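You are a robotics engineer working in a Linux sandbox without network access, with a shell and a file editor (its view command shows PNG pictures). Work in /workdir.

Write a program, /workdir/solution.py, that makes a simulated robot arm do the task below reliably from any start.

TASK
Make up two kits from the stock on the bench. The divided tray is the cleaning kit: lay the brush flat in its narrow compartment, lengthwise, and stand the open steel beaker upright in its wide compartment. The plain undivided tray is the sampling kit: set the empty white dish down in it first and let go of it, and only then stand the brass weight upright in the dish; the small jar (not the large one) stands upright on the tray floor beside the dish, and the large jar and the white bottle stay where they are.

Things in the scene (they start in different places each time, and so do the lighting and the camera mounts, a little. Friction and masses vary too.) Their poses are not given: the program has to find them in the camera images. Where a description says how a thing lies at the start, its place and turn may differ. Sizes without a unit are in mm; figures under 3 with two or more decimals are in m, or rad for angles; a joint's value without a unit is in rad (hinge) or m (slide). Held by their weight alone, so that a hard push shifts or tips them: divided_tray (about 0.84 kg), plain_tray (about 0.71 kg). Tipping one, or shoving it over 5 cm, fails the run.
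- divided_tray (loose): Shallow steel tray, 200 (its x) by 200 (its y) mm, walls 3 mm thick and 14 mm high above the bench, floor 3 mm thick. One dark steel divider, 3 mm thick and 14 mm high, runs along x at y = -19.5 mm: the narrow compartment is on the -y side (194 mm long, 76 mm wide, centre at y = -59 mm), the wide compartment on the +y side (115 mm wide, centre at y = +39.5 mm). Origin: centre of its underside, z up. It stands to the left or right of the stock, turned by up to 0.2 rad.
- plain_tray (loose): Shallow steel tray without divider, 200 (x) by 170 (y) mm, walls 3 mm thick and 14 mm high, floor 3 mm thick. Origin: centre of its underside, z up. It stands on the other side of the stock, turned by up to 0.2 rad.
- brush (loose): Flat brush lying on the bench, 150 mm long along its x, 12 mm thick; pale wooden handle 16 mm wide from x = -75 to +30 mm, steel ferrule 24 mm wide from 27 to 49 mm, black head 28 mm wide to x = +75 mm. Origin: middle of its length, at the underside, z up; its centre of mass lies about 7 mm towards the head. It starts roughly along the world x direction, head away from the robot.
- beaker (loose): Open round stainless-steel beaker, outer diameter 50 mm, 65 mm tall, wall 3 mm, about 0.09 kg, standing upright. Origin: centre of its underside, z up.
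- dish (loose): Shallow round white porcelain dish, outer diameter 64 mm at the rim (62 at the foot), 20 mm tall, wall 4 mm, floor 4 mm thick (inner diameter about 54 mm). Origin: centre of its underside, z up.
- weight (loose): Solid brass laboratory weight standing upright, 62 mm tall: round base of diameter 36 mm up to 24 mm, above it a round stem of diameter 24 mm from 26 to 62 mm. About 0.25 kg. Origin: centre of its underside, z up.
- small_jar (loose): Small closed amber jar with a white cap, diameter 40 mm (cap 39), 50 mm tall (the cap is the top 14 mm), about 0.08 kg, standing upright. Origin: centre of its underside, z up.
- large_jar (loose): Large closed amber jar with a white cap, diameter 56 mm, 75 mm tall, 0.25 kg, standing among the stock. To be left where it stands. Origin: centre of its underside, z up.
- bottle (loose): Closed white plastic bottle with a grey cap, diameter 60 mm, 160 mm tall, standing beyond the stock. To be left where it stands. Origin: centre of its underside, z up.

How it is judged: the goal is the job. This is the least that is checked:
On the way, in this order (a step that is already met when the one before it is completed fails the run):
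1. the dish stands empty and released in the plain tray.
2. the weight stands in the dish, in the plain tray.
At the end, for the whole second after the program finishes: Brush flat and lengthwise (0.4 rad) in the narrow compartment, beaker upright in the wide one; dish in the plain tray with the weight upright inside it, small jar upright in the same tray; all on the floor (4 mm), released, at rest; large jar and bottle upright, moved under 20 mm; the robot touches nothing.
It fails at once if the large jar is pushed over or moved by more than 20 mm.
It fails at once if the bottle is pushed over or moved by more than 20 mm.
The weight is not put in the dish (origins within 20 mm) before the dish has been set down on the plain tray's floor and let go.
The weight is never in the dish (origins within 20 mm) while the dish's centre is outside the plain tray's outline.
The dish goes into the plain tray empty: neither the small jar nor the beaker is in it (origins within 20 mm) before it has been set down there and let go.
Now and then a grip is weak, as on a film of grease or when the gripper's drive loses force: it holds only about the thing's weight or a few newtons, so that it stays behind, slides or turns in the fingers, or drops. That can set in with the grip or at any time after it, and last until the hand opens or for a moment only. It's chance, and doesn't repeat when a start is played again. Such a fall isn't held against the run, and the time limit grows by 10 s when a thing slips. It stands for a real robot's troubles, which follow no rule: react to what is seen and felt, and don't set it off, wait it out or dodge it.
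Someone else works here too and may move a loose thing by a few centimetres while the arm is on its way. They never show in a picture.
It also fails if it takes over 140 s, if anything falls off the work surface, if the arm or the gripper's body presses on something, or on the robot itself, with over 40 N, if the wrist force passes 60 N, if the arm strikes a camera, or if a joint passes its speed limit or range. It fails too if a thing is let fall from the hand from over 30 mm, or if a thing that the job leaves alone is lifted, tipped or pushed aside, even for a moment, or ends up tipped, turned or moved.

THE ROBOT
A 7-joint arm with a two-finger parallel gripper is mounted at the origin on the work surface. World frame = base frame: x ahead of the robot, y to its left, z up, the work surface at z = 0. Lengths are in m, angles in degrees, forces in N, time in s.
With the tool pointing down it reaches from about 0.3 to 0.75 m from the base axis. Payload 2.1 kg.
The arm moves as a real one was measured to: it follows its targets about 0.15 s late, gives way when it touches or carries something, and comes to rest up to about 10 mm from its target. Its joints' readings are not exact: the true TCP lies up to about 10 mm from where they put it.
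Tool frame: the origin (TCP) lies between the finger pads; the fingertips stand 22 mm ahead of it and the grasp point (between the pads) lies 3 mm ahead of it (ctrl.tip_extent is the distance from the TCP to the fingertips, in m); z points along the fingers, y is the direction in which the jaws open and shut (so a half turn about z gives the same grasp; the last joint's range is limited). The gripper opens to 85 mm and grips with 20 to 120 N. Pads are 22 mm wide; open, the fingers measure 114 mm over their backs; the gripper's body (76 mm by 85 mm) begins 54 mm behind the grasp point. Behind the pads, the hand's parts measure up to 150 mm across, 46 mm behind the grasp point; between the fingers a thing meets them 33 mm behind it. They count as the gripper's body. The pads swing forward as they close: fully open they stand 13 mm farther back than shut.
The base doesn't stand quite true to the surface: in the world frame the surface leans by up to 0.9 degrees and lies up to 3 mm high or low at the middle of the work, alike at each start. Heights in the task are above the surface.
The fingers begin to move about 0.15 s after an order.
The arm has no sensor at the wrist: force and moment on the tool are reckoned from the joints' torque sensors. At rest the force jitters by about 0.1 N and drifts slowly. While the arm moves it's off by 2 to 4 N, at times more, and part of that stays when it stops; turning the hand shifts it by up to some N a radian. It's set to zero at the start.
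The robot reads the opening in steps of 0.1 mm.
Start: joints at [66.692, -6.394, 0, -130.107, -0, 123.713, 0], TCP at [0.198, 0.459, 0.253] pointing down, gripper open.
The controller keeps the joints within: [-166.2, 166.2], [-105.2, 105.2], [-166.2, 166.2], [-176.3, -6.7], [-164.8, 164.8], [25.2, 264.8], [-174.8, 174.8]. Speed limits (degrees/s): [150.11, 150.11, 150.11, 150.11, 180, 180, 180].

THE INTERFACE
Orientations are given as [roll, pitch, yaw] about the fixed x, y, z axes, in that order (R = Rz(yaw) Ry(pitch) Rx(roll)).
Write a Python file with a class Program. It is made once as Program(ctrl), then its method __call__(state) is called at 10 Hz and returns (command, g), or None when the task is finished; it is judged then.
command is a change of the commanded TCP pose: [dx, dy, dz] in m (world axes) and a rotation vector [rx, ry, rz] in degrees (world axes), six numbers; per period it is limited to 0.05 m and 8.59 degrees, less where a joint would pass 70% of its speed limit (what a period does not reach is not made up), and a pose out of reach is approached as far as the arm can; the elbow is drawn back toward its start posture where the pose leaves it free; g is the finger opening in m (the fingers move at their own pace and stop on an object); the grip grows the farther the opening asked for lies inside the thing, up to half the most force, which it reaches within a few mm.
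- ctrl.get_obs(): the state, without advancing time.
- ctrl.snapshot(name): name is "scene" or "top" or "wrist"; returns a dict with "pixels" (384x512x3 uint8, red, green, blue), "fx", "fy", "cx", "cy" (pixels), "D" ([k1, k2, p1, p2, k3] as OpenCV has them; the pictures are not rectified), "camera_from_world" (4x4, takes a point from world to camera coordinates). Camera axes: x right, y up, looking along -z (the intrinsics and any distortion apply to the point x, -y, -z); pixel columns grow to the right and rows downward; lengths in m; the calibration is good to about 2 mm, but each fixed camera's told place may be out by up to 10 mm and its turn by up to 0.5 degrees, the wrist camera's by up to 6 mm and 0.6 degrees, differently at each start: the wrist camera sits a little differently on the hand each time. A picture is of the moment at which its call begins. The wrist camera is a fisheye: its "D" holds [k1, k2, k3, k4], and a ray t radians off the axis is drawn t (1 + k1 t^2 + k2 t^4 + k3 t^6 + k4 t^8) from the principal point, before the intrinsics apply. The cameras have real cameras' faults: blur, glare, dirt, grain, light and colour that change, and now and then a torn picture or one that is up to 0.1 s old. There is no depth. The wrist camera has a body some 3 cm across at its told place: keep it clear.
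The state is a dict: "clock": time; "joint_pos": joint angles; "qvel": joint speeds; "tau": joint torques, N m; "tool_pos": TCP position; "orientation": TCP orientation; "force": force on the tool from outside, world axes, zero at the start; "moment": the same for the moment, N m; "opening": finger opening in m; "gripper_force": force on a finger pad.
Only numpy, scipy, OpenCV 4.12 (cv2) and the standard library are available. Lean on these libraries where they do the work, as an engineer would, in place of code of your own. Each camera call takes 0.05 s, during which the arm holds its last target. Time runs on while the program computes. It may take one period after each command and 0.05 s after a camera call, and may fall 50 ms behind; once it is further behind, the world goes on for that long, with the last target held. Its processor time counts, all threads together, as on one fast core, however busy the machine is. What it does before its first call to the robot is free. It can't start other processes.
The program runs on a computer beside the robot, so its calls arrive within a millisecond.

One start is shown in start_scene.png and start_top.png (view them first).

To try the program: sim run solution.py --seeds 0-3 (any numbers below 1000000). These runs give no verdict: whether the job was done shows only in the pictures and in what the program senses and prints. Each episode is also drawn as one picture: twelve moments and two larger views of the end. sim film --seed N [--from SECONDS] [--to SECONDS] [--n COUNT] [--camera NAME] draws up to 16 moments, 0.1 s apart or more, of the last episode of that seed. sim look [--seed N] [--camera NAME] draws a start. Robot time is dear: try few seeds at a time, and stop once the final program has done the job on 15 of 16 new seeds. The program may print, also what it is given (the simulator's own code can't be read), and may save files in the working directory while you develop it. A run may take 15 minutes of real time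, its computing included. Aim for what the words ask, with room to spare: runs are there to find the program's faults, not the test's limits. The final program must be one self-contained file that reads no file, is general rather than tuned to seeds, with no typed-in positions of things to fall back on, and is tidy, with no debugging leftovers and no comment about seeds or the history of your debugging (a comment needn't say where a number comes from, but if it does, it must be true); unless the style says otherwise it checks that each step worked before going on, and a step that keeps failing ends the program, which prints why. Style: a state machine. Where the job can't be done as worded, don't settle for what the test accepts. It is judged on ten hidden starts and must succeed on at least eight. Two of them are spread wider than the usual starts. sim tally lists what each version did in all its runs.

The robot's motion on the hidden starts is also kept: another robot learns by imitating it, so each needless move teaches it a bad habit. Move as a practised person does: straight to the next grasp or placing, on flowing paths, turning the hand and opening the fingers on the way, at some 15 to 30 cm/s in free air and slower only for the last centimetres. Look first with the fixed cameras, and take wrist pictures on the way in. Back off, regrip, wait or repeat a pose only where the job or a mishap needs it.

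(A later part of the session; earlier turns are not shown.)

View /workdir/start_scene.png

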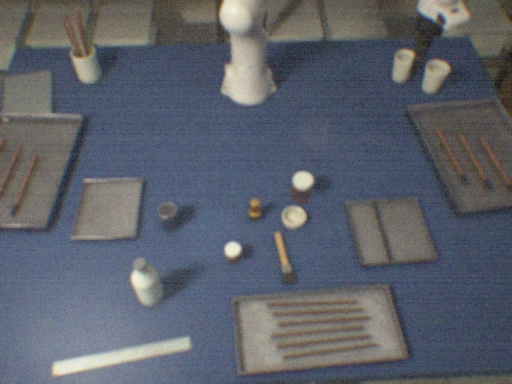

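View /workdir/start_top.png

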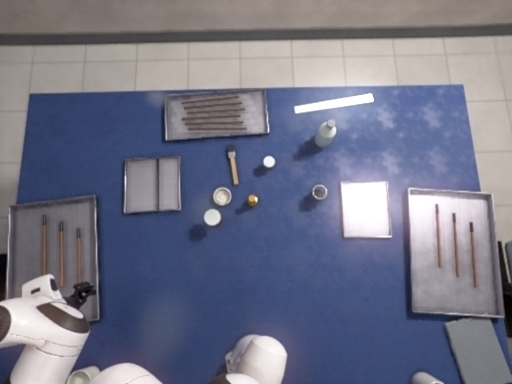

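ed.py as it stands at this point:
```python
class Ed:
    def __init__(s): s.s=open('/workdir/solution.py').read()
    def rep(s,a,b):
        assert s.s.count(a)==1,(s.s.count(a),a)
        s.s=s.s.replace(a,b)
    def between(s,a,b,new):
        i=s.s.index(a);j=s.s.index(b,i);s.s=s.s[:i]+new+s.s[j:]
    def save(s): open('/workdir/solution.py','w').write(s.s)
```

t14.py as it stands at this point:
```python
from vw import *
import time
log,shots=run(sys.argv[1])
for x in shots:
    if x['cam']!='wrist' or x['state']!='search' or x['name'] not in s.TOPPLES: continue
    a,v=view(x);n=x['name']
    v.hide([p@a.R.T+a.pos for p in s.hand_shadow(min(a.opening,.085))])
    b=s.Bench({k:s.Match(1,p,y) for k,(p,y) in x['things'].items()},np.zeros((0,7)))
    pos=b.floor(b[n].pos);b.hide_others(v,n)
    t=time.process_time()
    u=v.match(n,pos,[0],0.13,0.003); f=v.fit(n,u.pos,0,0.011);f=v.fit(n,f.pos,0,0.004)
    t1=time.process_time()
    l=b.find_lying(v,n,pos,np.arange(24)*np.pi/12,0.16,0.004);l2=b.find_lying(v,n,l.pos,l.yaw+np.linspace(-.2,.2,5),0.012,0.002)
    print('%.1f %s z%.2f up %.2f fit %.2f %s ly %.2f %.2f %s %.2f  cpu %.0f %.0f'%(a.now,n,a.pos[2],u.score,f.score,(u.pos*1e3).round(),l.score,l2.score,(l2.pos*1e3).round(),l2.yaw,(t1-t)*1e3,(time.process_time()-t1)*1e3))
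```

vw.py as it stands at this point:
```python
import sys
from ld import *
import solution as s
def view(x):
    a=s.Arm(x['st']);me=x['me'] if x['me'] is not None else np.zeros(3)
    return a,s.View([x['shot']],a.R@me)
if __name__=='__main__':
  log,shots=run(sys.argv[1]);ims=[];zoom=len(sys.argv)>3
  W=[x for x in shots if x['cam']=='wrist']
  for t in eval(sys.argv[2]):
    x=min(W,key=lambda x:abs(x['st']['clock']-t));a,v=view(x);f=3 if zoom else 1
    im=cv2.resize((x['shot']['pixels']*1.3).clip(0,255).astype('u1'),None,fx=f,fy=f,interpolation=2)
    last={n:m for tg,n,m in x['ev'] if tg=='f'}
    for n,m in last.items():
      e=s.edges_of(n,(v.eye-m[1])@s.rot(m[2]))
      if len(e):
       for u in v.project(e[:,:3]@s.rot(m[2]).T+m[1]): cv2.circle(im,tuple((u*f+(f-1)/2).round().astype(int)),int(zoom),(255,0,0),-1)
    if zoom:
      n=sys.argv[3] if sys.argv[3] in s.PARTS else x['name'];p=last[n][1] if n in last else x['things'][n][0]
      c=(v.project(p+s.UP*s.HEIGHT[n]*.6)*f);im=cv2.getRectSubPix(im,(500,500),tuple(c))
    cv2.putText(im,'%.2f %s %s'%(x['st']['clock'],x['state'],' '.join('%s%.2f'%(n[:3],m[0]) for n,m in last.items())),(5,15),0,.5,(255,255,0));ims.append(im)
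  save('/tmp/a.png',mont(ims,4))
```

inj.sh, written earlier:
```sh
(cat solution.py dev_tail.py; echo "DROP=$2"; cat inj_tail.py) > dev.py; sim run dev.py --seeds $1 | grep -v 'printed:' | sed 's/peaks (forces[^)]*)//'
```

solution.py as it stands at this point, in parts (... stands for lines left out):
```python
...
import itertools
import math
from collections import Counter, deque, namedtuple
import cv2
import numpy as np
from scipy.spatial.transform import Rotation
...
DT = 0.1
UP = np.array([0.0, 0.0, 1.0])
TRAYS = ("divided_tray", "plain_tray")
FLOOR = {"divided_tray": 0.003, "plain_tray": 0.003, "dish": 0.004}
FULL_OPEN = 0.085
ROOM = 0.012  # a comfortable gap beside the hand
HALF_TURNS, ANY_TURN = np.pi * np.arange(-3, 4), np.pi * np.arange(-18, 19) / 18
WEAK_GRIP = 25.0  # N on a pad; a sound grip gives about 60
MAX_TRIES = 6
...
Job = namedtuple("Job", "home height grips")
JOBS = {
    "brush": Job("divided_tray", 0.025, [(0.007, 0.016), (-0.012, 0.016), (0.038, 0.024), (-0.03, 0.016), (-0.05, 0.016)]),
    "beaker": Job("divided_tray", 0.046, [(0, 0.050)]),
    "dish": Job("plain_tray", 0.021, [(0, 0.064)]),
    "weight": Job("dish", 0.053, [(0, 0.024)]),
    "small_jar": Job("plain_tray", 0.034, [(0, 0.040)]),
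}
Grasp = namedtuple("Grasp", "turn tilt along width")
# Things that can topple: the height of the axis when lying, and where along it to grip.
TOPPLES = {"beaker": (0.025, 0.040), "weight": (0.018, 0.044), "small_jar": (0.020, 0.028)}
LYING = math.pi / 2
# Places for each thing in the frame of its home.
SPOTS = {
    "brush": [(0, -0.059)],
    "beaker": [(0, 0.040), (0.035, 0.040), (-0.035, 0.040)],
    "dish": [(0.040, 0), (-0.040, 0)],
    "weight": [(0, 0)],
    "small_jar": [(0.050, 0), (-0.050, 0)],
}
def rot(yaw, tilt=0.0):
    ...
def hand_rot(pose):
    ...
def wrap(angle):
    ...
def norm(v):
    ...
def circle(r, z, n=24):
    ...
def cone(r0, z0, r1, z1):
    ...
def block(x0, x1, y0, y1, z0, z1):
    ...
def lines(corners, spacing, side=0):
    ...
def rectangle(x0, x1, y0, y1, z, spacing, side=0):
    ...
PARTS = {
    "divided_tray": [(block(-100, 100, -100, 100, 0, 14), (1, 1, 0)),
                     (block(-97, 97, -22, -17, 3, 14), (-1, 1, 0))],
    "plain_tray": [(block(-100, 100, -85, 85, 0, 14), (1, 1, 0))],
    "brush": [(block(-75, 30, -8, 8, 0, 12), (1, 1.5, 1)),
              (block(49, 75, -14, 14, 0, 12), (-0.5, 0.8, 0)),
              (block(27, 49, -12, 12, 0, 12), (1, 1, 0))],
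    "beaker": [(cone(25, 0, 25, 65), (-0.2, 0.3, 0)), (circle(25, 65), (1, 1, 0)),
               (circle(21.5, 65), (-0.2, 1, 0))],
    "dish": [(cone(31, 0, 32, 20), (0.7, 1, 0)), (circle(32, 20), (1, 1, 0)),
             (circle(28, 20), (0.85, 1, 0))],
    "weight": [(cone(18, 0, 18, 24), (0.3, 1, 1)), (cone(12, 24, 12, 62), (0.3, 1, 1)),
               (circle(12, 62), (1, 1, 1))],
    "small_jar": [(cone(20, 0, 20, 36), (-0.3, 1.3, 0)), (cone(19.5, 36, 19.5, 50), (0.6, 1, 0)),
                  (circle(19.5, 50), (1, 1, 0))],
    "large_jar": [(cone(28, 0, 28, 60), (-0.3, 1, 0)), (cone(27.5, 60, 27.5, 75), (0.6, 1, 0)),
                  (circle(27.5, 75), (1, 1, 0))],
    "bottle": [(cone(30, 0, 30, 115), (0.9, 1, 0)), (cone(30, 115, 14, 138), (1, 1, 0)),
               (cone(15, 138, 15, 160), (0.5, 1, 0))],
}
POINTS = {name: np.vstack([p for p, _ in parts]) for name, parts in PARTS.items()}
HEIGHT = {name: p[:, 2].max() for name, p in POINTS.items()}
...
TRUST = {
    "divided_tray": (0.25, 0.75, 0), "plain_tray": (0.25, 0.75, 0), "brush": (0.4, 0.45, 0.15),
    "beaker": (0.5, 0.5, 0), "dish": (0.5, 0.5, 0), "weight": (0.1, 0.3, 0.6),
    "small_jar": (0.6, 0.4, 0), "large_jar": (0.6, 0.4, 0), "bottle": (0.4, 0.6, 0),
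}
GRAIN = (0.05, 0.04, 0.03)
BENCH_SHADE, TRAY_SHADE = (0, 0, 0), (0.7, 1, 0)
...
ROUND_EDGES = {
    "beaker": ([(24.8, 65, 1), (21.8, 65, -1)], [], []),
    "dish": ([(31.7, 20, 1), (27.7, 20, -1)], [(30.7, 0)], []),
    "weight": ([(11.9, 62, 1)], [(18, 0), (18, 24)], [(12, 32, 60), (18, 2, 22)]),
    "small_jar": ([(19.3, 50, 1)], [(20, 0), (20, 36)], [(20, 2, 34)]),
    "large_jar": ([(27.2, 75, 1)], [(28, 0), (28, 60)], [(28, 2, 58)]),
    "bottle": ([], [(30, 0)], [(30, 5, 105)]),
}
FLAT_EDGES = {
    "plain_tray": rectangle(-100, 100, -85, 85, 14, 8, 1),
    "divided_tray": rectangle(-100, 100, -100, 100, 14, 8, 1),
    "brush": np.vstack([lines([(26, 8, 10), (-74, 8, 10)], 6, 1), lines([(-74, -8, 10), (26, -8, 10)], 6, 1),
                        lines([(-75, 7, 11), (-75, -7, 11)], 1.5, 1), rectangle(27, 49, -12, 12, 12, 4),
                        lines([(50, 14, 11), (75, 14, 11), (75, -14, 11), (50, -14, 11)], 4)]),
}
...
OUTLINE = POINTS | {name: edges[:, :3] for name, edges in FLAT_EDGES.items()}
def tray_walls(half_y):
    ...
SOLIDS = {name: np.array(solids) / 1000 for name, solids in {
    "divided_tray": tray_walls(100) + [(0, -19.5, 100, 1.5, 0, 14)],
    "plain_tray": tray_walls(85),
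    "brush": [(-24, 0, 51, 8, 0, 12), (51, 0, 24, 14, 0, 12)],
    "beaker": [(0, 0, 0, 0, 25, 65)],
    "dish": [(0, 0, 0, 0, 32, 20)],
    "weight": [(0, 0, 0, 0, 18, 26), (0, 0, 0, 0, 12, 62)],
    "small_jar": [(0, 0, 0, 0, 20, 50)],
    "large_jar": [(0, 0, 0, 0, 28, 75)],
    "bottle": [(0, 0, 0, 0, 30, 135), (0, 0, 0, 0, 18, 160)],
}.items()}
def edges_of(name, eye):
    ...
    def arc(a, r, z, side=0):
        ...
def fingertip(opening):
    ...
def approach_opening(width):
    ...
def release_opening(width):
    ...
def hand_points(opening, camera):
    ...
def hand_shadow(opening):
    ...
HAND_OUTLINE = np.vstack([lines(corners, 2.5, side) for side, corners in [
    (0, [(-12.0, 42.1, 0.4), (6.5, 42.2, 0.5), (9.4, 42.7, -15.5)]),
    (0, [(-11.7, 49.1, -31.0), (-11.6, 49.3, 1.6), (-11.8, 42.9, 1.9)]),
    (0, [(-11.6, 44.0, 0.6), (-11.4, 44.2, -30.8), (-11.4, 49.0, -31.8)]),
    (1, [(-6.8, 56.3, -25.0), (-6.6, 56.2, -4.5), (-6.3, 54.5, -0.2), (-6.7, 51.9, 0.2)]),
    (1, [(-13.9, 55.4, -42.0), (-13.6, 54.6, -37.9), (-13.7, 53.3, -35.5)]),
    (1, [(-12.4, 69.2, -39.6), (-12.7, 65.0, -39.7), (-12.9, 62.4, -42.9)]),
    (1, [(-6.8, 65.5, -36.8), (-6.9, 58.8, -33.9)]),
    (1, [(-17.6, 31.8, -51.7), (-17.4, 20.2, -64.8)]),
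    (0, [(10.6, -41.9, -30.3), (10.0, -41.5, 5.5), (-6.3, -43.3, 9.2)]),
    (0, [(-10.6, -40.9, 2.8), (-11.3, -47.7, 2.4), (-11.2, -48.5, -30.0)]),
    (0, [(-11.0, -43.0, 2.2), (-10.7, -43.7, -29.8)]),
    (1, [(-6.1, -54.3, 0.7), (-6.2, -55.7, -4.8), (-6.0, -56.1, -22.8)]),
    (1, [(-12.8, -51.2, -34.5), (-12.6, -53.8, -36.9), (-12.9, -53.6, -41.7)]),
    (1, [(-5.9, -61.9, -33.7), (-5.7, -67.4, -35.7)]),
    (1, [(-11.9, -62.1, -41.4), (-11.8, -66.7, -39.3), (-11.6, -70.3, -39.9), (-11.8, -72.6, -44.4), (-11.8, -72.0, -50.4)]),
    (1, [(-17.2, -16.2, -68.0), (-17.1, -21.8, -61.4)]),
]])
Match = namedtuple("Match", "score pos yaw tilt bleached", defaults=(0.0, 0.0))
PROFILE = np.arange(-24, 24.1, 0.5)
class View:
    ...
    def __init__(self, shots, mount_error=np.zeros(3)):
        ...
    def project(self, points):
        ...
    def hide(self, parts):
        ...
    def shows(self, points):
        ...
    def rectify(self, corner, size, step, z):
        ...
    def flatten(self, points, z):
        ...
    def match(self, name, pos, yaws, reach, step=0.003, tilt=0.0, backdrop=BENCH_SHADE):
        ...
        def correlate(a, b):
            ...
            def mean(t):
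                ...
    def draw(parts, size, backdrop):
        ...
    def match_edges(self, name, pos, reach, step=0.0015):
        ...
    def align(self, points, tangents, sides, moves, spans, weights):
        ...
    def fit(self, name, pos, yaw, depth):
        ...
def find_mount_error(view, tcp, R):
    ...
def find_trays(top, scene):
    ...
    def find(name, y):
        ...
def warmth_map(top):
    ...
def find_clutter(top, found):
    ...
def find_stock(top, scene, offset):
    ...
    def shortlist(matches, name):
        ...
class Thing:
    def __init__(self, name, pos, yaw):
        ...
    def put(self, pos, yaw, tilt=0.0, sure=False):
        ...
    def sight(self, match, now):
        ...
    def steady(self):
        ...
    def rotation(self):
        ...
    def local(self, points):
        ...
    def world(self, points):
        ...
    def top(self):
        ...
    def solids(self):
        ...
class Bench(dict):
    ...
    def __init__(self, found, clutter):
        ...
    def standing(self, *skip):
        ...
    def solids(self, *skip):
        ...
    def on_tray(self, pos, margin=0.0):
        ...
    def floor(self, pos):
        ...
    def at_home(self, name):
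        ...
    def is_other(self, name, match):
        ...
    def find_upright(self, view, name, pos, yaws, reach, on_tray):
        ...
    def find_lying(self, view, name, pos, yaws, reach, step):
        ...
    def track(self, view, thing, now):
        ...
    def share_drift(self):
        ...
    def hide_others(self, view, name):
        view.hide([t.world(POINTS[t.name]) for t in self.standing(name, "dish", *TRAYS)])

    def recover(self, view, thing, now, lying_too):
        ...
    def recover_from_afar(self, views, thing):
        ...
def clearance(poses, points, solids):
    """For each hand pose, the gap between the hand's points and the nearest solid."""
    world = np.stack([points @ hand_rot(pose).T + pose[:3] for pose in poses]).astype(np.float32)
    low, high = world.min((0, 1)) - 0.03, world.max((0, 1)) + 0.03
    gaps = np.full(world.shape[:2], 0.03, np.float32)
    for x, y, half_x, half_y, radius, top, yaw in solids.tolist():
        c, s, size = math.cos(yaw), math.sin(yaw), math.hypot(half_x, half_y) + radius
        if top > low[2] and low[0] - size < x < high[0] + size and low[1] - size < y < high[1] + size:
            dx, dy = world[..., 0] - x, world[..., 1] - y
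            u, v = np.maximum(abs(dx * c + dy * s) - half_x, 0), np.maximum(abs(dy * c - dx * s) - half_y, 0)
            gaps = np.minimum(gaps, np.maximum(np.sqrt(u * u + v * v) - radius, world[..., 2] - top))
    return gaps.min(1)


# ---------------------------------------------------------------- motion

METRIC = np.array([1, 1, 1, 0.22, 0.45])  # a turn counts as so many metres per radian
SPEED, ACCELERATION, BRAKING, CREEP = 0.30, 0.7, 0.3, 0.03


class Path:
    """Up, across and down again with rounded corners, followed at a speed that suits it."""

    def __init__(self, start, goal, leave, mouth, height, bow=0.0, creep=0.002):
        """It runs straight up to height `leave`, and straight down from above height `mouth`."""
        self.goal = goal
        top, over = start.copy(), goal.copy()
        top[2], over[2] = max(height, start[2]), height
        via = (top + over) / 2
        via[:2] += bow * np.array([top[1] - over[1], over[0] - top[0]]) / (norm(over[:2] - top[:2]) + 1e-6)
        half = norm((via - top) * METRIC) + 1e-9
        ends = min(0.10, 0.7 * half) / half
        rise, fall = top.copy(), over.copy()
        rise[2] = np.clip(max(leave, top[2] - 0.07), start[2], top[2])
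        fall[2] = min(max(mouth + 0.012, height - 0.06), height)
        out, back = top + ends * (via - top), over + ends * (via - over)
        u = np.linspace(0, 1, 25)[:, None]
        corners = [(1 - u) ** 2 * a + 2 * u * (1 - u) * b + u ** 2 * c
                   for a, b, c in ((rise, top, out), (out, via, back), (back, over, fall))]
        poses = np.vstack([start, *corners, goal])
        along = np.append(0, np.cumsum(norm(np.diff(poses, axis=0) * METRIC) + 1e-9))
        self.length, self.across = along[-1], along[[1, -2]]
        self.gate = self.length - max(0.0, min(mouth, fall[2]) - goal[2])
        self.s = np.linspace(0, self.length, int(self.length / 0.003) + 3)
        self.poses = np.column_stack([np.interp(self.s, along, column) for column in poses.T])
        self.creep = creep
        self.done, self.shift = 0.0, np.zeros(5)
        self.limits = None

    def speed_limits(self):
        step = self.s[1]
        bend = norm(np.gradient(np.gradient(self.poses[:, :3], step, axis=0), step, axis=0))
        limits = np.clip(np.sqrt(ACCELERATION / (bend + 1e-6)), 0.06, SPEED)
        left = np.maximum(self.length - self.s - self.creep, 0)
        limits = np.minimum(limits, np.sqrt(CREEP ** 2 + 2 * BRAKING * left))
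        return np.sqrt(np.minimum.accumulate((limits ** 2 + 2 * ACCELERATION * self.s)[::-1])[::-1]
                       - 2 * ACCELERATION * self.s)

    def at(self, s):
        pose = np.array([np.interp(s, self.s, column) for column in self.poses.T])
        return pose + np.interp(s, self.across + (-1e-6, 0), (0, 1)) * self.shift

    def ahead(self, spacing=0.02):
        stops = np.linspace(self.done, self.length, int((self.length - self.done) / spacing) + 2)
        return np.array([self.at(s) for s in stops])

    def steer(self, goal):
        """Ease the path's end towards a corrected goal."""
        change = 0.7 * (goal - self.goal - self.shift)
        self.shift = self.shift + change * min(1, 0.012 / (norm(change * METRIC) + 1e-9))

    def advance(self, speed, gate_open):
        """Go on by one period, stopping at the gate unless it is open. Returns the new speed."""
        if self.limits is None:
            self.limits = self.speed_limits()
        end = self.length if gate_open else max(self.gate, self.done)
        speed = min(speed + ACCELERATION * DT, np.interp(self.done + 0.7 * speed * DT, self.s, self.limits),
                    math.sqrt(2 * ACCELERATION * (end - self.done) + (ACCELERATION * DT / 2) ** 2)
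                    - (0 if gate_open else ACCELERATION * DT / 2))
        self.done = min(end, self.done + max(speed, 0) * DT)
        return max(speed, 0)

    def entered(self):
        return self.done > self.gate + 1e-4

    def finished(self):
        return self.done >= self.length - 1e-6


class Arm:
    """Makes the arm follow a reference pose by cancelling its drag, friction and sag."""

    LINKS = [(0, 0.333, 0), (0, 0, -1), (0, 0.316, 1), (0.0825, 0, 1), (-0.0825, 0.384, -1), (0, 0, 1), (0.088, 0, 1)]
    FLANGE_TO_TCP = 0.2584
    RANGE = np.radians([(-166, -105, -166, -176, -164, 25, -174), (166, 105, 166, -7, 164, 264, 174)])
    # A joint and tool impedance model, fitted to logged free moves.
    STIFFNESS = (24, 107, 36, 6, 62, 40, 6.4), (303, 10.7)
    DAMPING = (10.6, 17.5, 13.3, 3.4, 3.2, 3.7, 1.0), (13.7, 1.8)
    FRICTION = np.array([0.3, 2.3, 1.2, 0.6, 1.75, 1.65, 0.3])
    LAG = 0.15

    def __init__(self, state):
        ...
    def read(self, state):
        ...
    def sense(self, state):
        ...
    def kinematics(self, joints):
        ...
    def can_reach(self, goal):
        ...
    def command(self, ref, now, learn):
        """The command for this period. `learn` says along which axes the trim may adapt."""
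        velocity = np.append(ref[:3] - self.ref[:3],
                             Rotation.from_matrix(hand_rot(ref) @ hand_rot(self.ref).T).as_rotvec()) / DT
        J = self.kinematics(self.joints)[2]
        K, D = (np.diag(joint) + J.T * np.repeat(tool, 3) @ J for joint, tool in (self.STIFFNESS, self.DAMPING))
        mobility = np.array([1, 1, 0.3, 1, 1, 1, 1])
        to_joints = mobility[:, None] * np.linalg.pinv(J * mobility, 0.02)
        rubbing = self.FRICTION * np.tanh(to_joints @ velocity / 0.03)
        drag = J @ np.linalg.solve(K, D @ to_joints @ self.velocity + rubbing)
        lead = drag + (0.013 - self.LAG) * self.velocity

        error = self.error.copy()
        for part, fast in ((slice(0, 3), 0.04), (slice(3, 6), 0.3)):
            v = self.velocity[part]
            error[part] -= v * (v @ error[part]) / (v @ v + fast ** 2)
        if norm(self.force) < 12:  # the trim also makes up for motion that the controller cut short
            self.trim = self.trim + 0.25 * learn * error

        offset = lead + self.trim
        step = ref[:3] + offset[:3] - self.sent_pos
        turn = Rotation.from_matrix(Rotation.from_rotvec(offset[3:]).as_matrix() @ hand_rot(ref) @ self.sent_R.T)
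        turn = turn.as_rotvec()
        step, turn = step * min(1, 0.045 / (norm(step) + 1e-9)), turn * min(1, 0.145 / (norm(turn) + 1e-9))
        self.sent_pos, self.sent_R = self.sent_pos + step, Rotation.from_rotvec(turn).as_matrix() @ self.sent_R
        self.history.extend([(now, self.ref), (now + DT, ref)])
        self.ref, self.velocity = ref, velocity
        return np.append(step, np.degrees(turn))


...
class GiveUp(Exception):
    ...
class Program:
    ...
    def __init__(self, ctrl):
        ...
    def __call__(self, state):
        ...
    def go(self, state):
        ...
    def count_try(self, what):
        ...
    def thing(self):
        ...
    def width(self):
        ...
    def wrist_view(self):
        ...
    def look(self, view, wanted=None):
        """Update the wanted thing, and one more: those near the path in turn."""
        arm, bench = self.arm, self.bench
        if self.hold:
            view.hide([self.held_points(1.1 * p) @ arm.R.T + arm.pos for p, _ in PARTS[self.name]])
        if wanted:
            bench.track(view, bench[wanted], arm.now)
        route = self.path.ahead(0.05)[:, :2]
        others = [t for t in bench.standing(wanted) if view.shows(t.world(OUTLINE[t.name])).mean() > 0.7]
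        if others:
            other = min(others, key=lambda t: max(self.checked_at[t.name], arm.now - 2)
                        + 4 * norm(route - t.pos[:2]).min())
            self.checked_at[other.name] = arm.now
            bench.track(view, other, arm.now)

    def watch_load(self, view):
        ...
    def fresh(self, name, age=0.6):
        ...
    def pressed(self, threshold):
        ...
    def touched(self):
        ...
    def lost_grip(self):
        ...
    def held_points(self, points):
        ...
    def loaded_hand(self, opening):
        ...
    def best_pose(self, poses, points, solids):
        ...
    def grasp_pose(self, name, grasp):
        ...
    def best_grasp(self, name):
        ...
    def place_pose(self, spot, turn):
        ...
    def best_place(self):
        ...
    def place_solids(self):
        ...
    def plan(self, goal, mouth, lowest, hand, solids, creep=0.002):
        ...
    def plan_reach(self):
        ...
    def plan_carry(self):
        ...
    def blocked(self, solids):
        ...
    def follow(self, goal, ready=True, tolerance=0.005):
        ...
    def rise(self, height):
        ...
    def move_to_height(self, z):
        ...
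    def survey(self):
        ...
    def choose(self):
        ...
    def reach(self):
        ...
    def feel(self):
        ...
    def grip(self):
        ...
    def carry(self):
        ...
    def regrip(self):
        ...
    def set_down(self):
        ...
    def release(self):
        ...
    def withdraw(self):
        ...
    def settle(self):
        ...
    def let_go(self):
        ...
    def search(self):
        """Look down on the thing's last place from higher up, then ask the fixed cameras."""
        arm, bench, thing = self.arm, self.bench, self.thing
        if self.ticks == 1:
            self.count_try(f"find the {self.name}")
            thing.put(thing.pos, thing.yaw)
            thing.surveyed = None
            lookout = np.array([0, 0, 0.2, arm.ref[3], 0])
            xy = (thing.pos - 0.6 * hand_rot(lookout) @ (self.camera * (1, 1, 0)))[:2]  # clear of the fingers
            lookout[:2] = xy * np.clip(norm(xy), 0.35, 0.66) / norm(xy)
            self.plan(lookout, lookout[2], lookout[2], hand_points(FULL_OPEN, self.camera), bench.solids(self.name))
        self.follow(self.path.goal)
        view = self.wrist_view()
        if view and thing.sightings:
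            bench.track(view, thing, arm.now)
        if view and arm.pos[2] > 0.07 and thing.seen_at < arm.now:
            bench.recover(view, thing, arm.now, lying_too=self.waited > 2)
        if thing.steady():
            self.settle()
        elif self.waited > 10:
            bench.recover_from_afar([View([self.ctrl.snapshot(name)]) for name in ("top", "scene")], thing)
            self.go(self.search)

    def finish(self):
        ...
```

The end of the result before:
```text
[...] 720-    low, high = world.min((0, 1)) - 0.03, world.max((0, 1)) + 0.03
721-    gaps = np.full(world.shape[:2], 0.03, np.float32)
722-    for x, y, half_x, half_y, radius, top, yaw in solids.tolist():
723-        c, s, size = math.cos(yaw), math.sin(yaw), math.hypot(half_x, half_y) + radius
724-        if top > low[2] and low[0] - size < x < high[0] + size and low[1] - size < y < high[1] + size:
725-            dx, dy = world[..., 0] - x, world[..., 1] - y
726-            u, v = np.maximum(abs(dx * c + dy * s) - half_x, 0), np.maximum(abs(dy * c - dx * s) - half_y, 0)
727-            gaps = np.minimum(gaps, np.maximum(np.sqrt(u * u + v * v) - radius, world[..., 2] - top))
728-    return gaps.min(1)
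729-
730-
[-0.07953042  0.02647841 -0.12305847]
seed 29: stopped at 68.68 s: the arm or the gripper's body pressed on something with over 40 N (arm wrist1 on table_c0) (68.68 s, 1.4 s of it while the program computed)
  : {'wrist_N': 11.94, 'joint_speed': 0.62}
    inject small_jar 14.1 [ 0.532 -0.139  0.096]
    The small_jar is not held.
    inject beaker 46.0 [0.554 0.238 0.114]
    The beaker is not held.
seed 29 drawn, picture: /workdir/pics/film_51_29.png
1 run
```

```bash
cd /workdir && sim film --seed 29 --from 46 --to 68.6 --n 16 --camera scene | tail -1
```

View /workdir/pics/film_51_29.png

```text
picture: /workdir/pics/part_0_29.png
```

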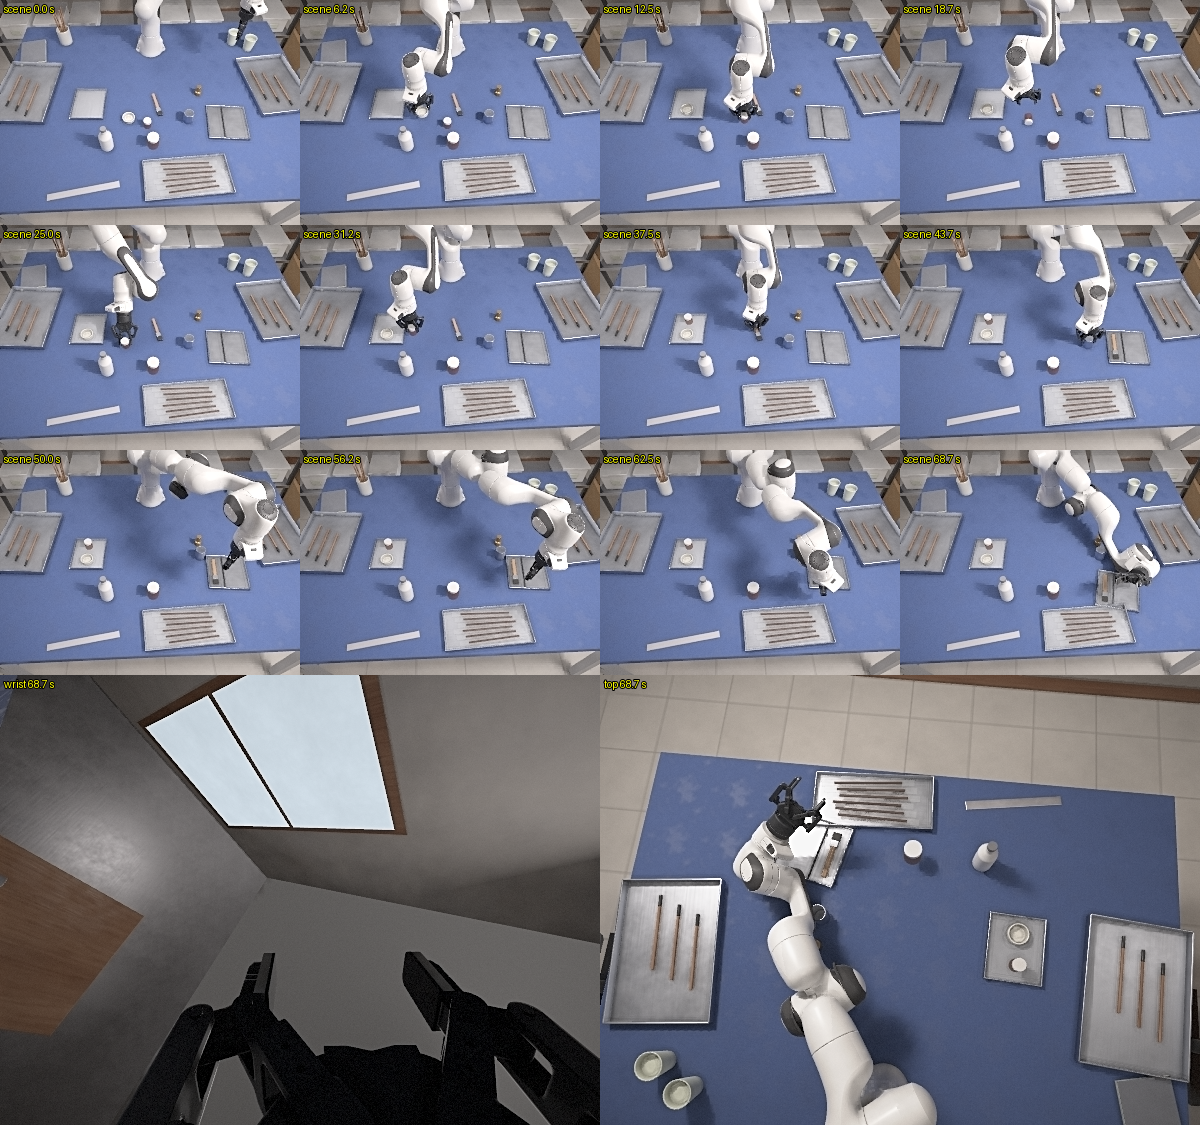

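```bash
cd /workdir && python3 - <<'E'
from ed import Ed
e=Ed()
e.rep('''        if norm(self.force) < 12:  # the trim also makes up for motion that the controller cut short
            self.trim = self.trim + 0.25 * learn * error
''','''        wanted = self.trim + 0.25 * learn * error
        self.trim = np.clip(wanted, -self.MAX_TRIM, self.MAX_TRIM)
        if norm(self.force) < 12:  # in free air, anything beyond that is motion the controller cut short
            lost = np.clip(wanted - self.trim, -self.MAX_TRIM / 2, self.MAX_TRIM / 2)
            self.sent_pos = self.sent_pos - lost[:3]
            self.sent_R = Rotation.from_rotvec(-lost[3:]).as_matrix() @ self.sent_R
''')
e.rep('''    LAG = 0.15
''','''    LAG = 0.15
    MAX_TRIM = np.repeat((0.02, 0.08), 3)
''')
e.save()
E
bash inj.sh 27 "dict(beaker=(0.3,1.2),small_jar=(0.25,0.9),weight=(0.25,1.0))"
```

```text
seed 27: ran (39.2 s, 1.3 s of it while the program computed)
  : {'wrist_N': 7.83, 'joint_speed': 0.31}; upsets: ['dish was moved 32 mm at 20.4 s']
    inject beaker 7.0 [0.413 0.048 0.094]
    The beaker is not held.
    The beaker is not held.
    The beaker is not held.
    Stopped: could not find the beaker in 6 tries
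    335b58 mount [ 0.8  3.9 -2.6] 0.0 reach:beaker | 3.9 grip | 7.5 let_go | 7.8 search | 12.5 search | 16.1 search | 19.0 search | 21.8 reach:brush | 23.5 feel | 23.9 grip | 28.2 reach:beaker | 31.9 search | 32.4 reach:beaker | 33.6 grip | 34.3 let_go | 34.6 search | 35.5 reach:beaker | 36.7 grip | 37.4 let_go | 37.7 search
    final {'brush': [4, -60, 3], 'beaker': [128, 71, 1], 'dish': [225, -564, -2], 'weight': [-65, 339, -2], 'small_jar': [217, -81, -3]}
seed 27 drawn, picture: /workdir/pics/film_52_27.png
1 run
```

```bash
cd /workdir && python3 t14.py 335b58 | awk 'NR%2'; python3 vw.py 335b58 "[8,9.5,11.5,15,18,21.2,30,31.5,32.3,33.2,35.2,36.2]"
```

View /tmp/a.png

```text
7.8 beaker z0.10 up 0.26 fit 0.29 [465. -66.   7.] ly 0.43 0.33 [417. -80.  32.] 0.00  cpu 10 81
8.3 beaker z0.13 up 0.19 fit 0.37 [447. -66.   7.] ly 0.33 0.24 [417. -90.  32.] 0.10  cpu 9 81
8.8 beaker z0.20 up 0.28 fit 0.22 [381.  42.   7.] ly 0.29 0.22 [ 405. -108.   32.] 0.10  cpu 9 82
9.3 beaker z0.20 up 0.24 fit 0.37 [408.  66.   7.] ly 0.32 0.28 [407. -84.  32.] 5.96  cpu 10 85
9.8 beaker z0.20 up 0.26 fit 0.44 [441. -84.   7.] ly 0.35 0.30 [405. -90.  32.] 6.12  cpu 10 83
10.3 beaker z0.20 up 0.25 fit 0.32 [438. -87.   7.] ly 0.35 0.36 [ 463. -108.   32.] 2.68  cpu 12 91
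10.8 beaker z0.20 up 0.38 fit 0.21 [492.  81.   7.] ly 0.39 0.32 [ 463. -100.   32.] 2.98  cpu 11 88
11.3 beaker z0.20 up 0.34 fit 0.32 [495.  78.   7.] ly 0.39 0.14 [537.  94.  31.] 3.20  cpu 7 57
11.8 beaker z0.20 up 0.34 fit 0.33 [495.  78.   7.] ly 0.38 0.13 [537.  94.  31.] 3.20  cpu 6 56
12.3 beaker z0.20 up 0.36 fit 0.41 [495.  78.   7.] ly 0.39 0.13 [537.  94.  31.] 3.20  cpu 6 60
13.0 beaker z0.20 up 0.20 fit 0.10 [502. 134.   7.] ly 0.46 0.51 [553. 284.  32.] 3.50  cpu 7 273
13.5 beaker z0.20 up 0.40 fit 0.45 [754. 101.   7.] ly 0.43 0.11 [505. 118.  31.] 3.93  cpu 9 155
14.0 beaker z0.20 up 0.38 fit 0.26 [619. 230.   7.] ly 0.41 0.12 [749. 196.  32.] 4.51  cpu 7 118
14.5 beaker z0.20 up 0.43 fit 0.27 [622. 233.   7.] ly 0.49 0.07 [749. 186.  32.] 1.37  cpu 9 117
15.0 beaker z0.20 up 0.42 fit 0.40 [622. 233.   7.] ly 0.47 0.46 [455. 214.  32.] 2.94  cpu 9 153
15.5 beaker z0.20 up 0.41 fit 0.40 [622. 233.   7.] ly 0.48 0.46 [453. 214.  32.] 2.94  cpu 8 152
15.9 beaker z0.20 up 0.41 fit 0.44 [622. 233.   7.] ly 0.47 0.45 [455. 214.  32.] 2.94  cpu 9 153
16.6 beaker z0.20 up 0.19 fit 0.19 [628. 219.   6.] ly 0.49 0.47 [450. 214.  32.] 2.94  cpu 9 136
17.1 beaker z0.20 up 0.35 fit 0.28 [517.  96.   6.] ly 0.39 0.05 [360. 186.  32.] 1.57  cpu 11 137
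17.6 beaker z0.20 up 0.36 fit 0.26 [514.  90.   6.] ly 0.39 0.22 [468.  78.  31.] 0.32  cpu 12 153
18.1 beaker z0.20 up 0.35 fit 0.29 [511.  87.   6.] ly 0.40 0.22 [430.  88.  31.] 3.87  cpu 6 115
18.6 beaker z0.20 up 0.36 fit 0.34 [607. 204.   6.] ly 0.41 0.21 [430.  88.  31.] 3.87  cpu 9 135
19.4 beaker z0.20 up 0.36 fit 0.00 [ 600. -196.    8.] ly 0.39 0.09 [745. -67.  32.] 1.05  cpu 6 202
19.9 beaker z0.20 up 0.54 fit 0.00 [ 588. -205.    8.] ly 0.44 0.15 [751. -63.  32.] 1.51  cpu 6 229
20.4 beaker z0.21 up 0.57 fit 0.90 [ 588. -226.    8.] ly 0.49 0.32 [ 641. -247.   33.] -0.10  cpu 10 131
20.9 beaker z0.20 up 0.45 fit 0.74 [ 564. -223.    8.] ly 0.50 0.47 [ 461. -121.   32.] 3.67  cpu 12 168
21.4 beaker z0.20 up 0.42 fit 0.88 [ 561. -232.    8.] ly 0.43 0.28 [ 705. -263.   33.] 3.24  cpu 13 144
32.0 beaker z0.12 up 0.48 fit 0.42 [ 613. -255.   16.] ly 0.47 0.56 [ 630. -259.   37.] 2.78  cpu 8 151
34.6 beaker z0.06 up 0.32 fit 0.38 [ 465. -346.   11.] ly 0.44 0.41 [ 426. -197.   37.] 1.41  cpu 9 163
35.1 beaker z0.09 up 0.44 fit 0.13 [ 468. -157.   11.] ly 0.44 0.19 [ 460. -139.   33.] 3.04  cpu 10 154
```

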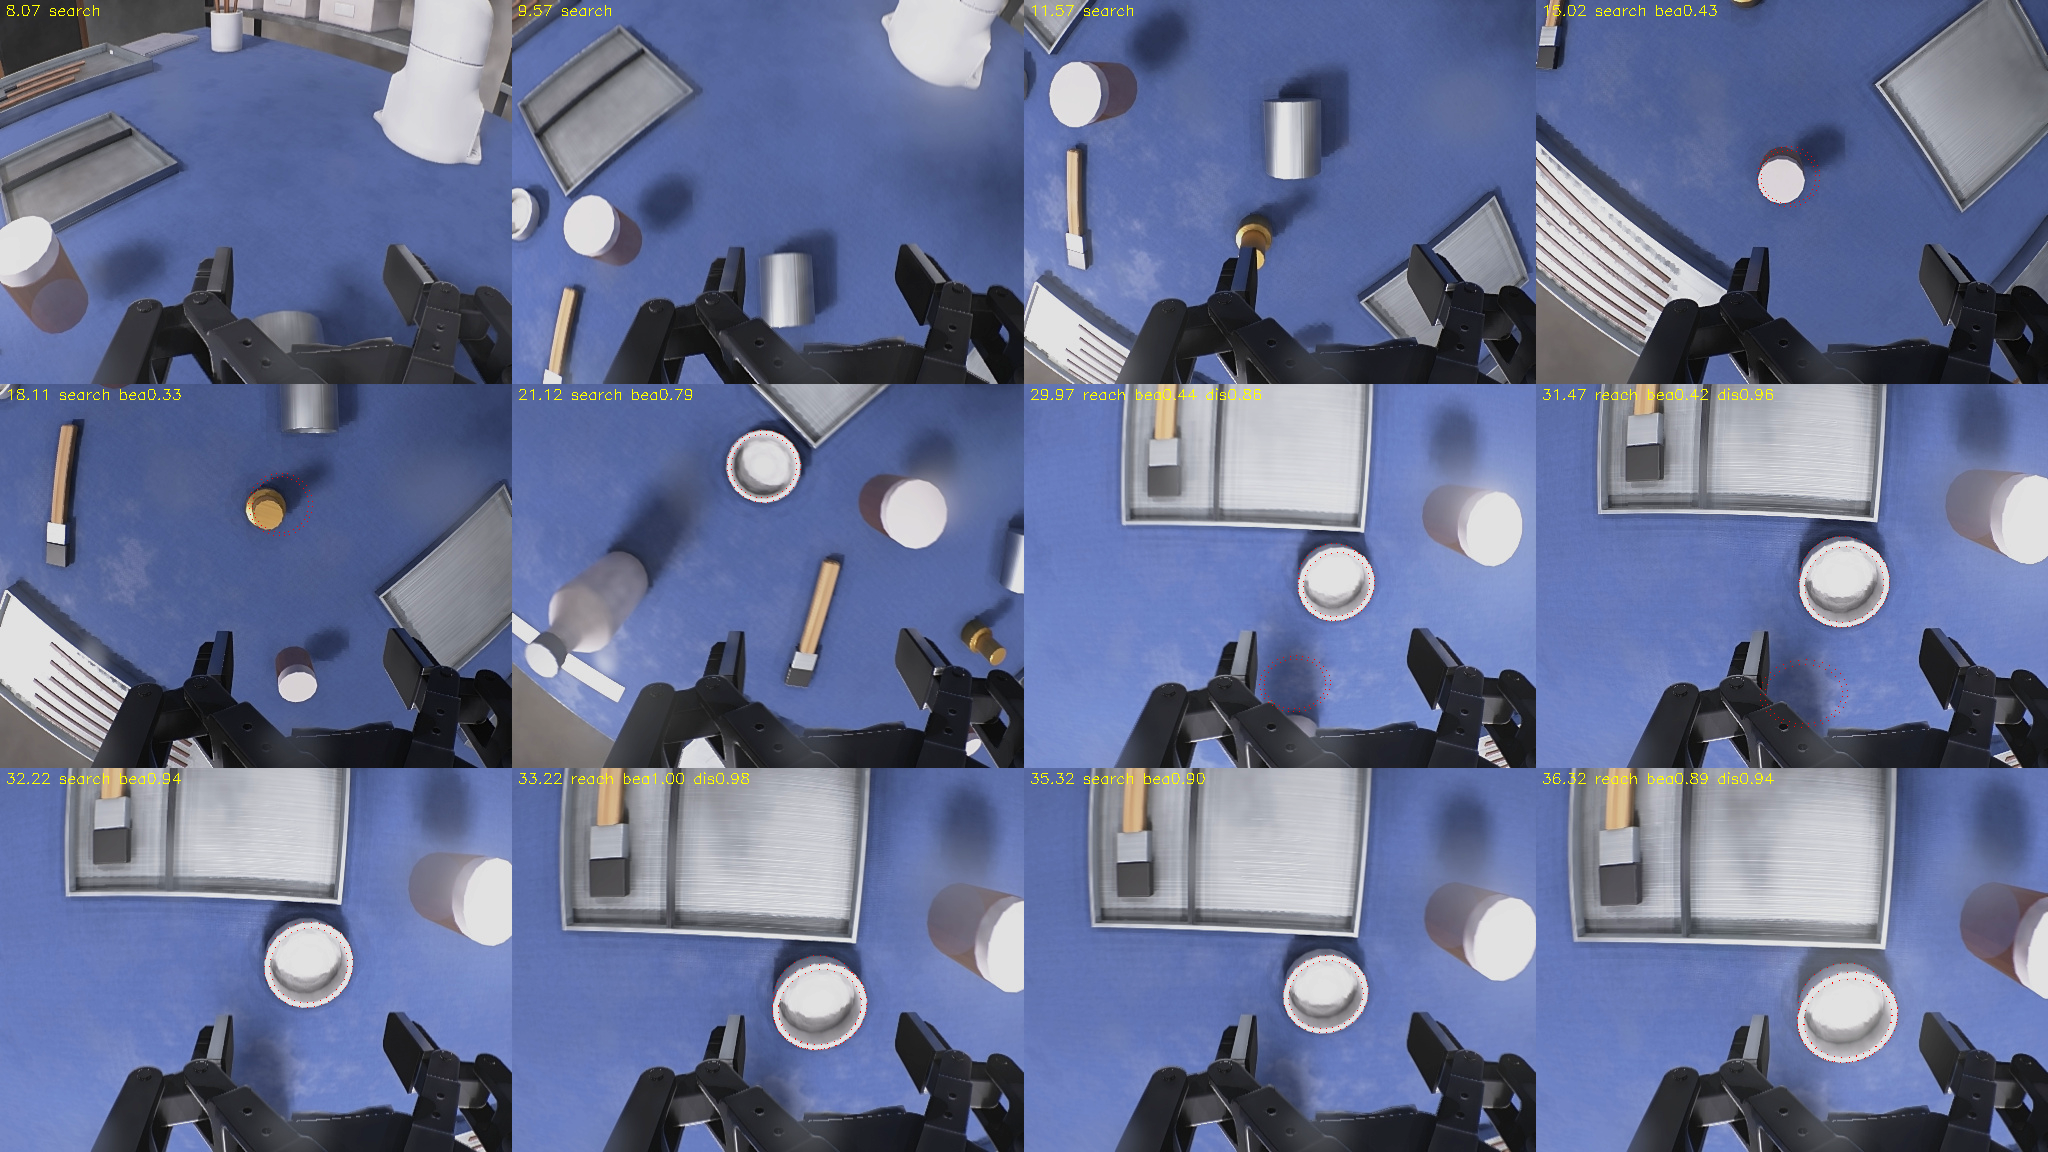

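```bash
cd /workdir && python3 - <<'E'
from ed import Ed
e=Ed()
e.rep('''# Things that can topple: the height of the axis when lying, and where along it to grip.
TOPPLES = {"beaker": (0.025, 0.040), "weight"''','''# Things that are stood up again if they topple: the height of the axis when lying, and where
# along it to grip. The beaker is not among them, as its two ends look alike from above.
TOPPLES = {"weight"''')
e.rep('''        view.hide([t.world(POINTS[t.name]) for t in self.standing(name, "dish", *TRAYS)])
''','''        """Mask the other things, except a dish in its tray, into which this one may have fallen."""
        view.hide([t.world(POINTS[t.name] * (1.1, 1.1, 1)) for t in self.standing(name, *TRAYS)
                   if not (t.name == "dish" and self.on_tray(t.pos))])
''')
e.rep('''        if view and thing.sightings:
            bench.track(view, thing, arm.now)
''','''        if view:
            self.look(view, self.name if thing.sightings else None)
''')
e.rep('''        others = [t for t in bench.standing(wanted) if''','''        others = [t for t in bench.standing(wanted, self.name) if''')
e.save()
E
bash inj.sh 27 "dict(small_jar=(0.25,0.9),weight=(0.25,1.0))";bash inj.sh 26 "dict(dish=(0.7,0),small_jar=(0.62,0),weight=(0.68,0),beaker=(0.62,0),brush=(0.6,0))"
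```

```text
seed 27: ran (84.53 s, 1.43 s of it while the program computed)
  : {'wrist_N': 11.3, 'joint_speed': 0.6}; upsets: ['dish was moved 32 mm at 6.2 s']
    inject small_jar 28.3 [0.558 0.269 0.082]
    The small_jar is not held.
    inject weight 54.9 [0.512 0.151 0.101]
    The weight is not held.
    The grip on the brush is weak.
    The brush is not held.
    335b58 mount [ 0.8  3.9 -2.6] 0.0 reach:beaker | 4.2 grip | 8.7 reach:brush | 11.4 feel | 11.8 grip | 16.0 reach:dish | 18.2 grip | 23.4 reach:small_jar | 25.8 grip | 28.9 let_go | 29.2 search | 32.9 reach:small_jar | 37.0 grip | 43.2 reach:small_jar | 46.4 grip | 49.8 reach:weight | 52.5 grip | 55.6 let_go | 55.9 search | 59.5 reach:weight | 62.1 grip | 69.4 search | 69.9 reach:weight | 72.2 grip | 75.3 reach:brush | 79.7 feel | 79.8 grip | 80.5 regrip | 80.8 grip | 81.3 let_go | 81.6 search | 82.8 finish | 82.8 END
    final {'brush': [6, -38, -1], 'beaker': [40, 43, -5], 'dish': [45, -2, 0], 'weight': [2, 5, 4], 'small_jar': [-49, 1, 0]}
seed 27 drawn, picture: /workdir/pics/film_53_27.png
1 run
seed 26: ran (68.46 s, 1.01 s of it while the program computed)
  : {'wrist_N': 11.67, 'joint_speed': 0.47}
    inject dish 7.0 [ 0.55  -0.281  0.086]
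    The dish is not held.
    inject beaker 13.3 [0.499 0.179 0.167]
    The beaker is not held.
    inject brush 18.8 [0.586 0.196 0.077]
    The brush is not held.
    inject small_jar 37.7 [ 0.505 -0.216  0.097]
    The small_jar is not held.
    inject weight 50.6 [ 0.472 -0.237  0.115]
    The weight is not held.
    669582 mount [-4.  -0.6 -0.1] 0.0 reach:dish | 5.0 grip | 7.7 let_go | 8.0 search | 8.3 reach:beaker | 11.2 grip | 14.0 let_go | 14.3 search | 14.7 reach:brush | 16.8 feel | 17.4 grip | 19.4 let_go | 19.8 search | 20.1 reach:beaker | 21.9 grip | 24.8 reach:dish | 29.4 grip | 32.1 reach:small_jar | 35.5 grip | 38.4 let_go | 38.7 search | 39.1 reach:small_jar | 41.0 grip | 44.7 reach:weight | 48.3 grip | 51.1 let_go | 51.4 search | 53.6 reach:weight | 55.8 grip | 59.1 reach:brush | 63.2 feel | 63.6 grip | 66.5 finish | 66.9 END
    final {'brush': [1, -55, 0], 'beaker': [3, 41, 0], 'dish': [46, -2, 2], 'weight': [1, 0, -3], 'small_jar': [-54, -4, -4]}
seed 26 drawn, picture: /workdir/pics/film_54_26.png
1 run
```

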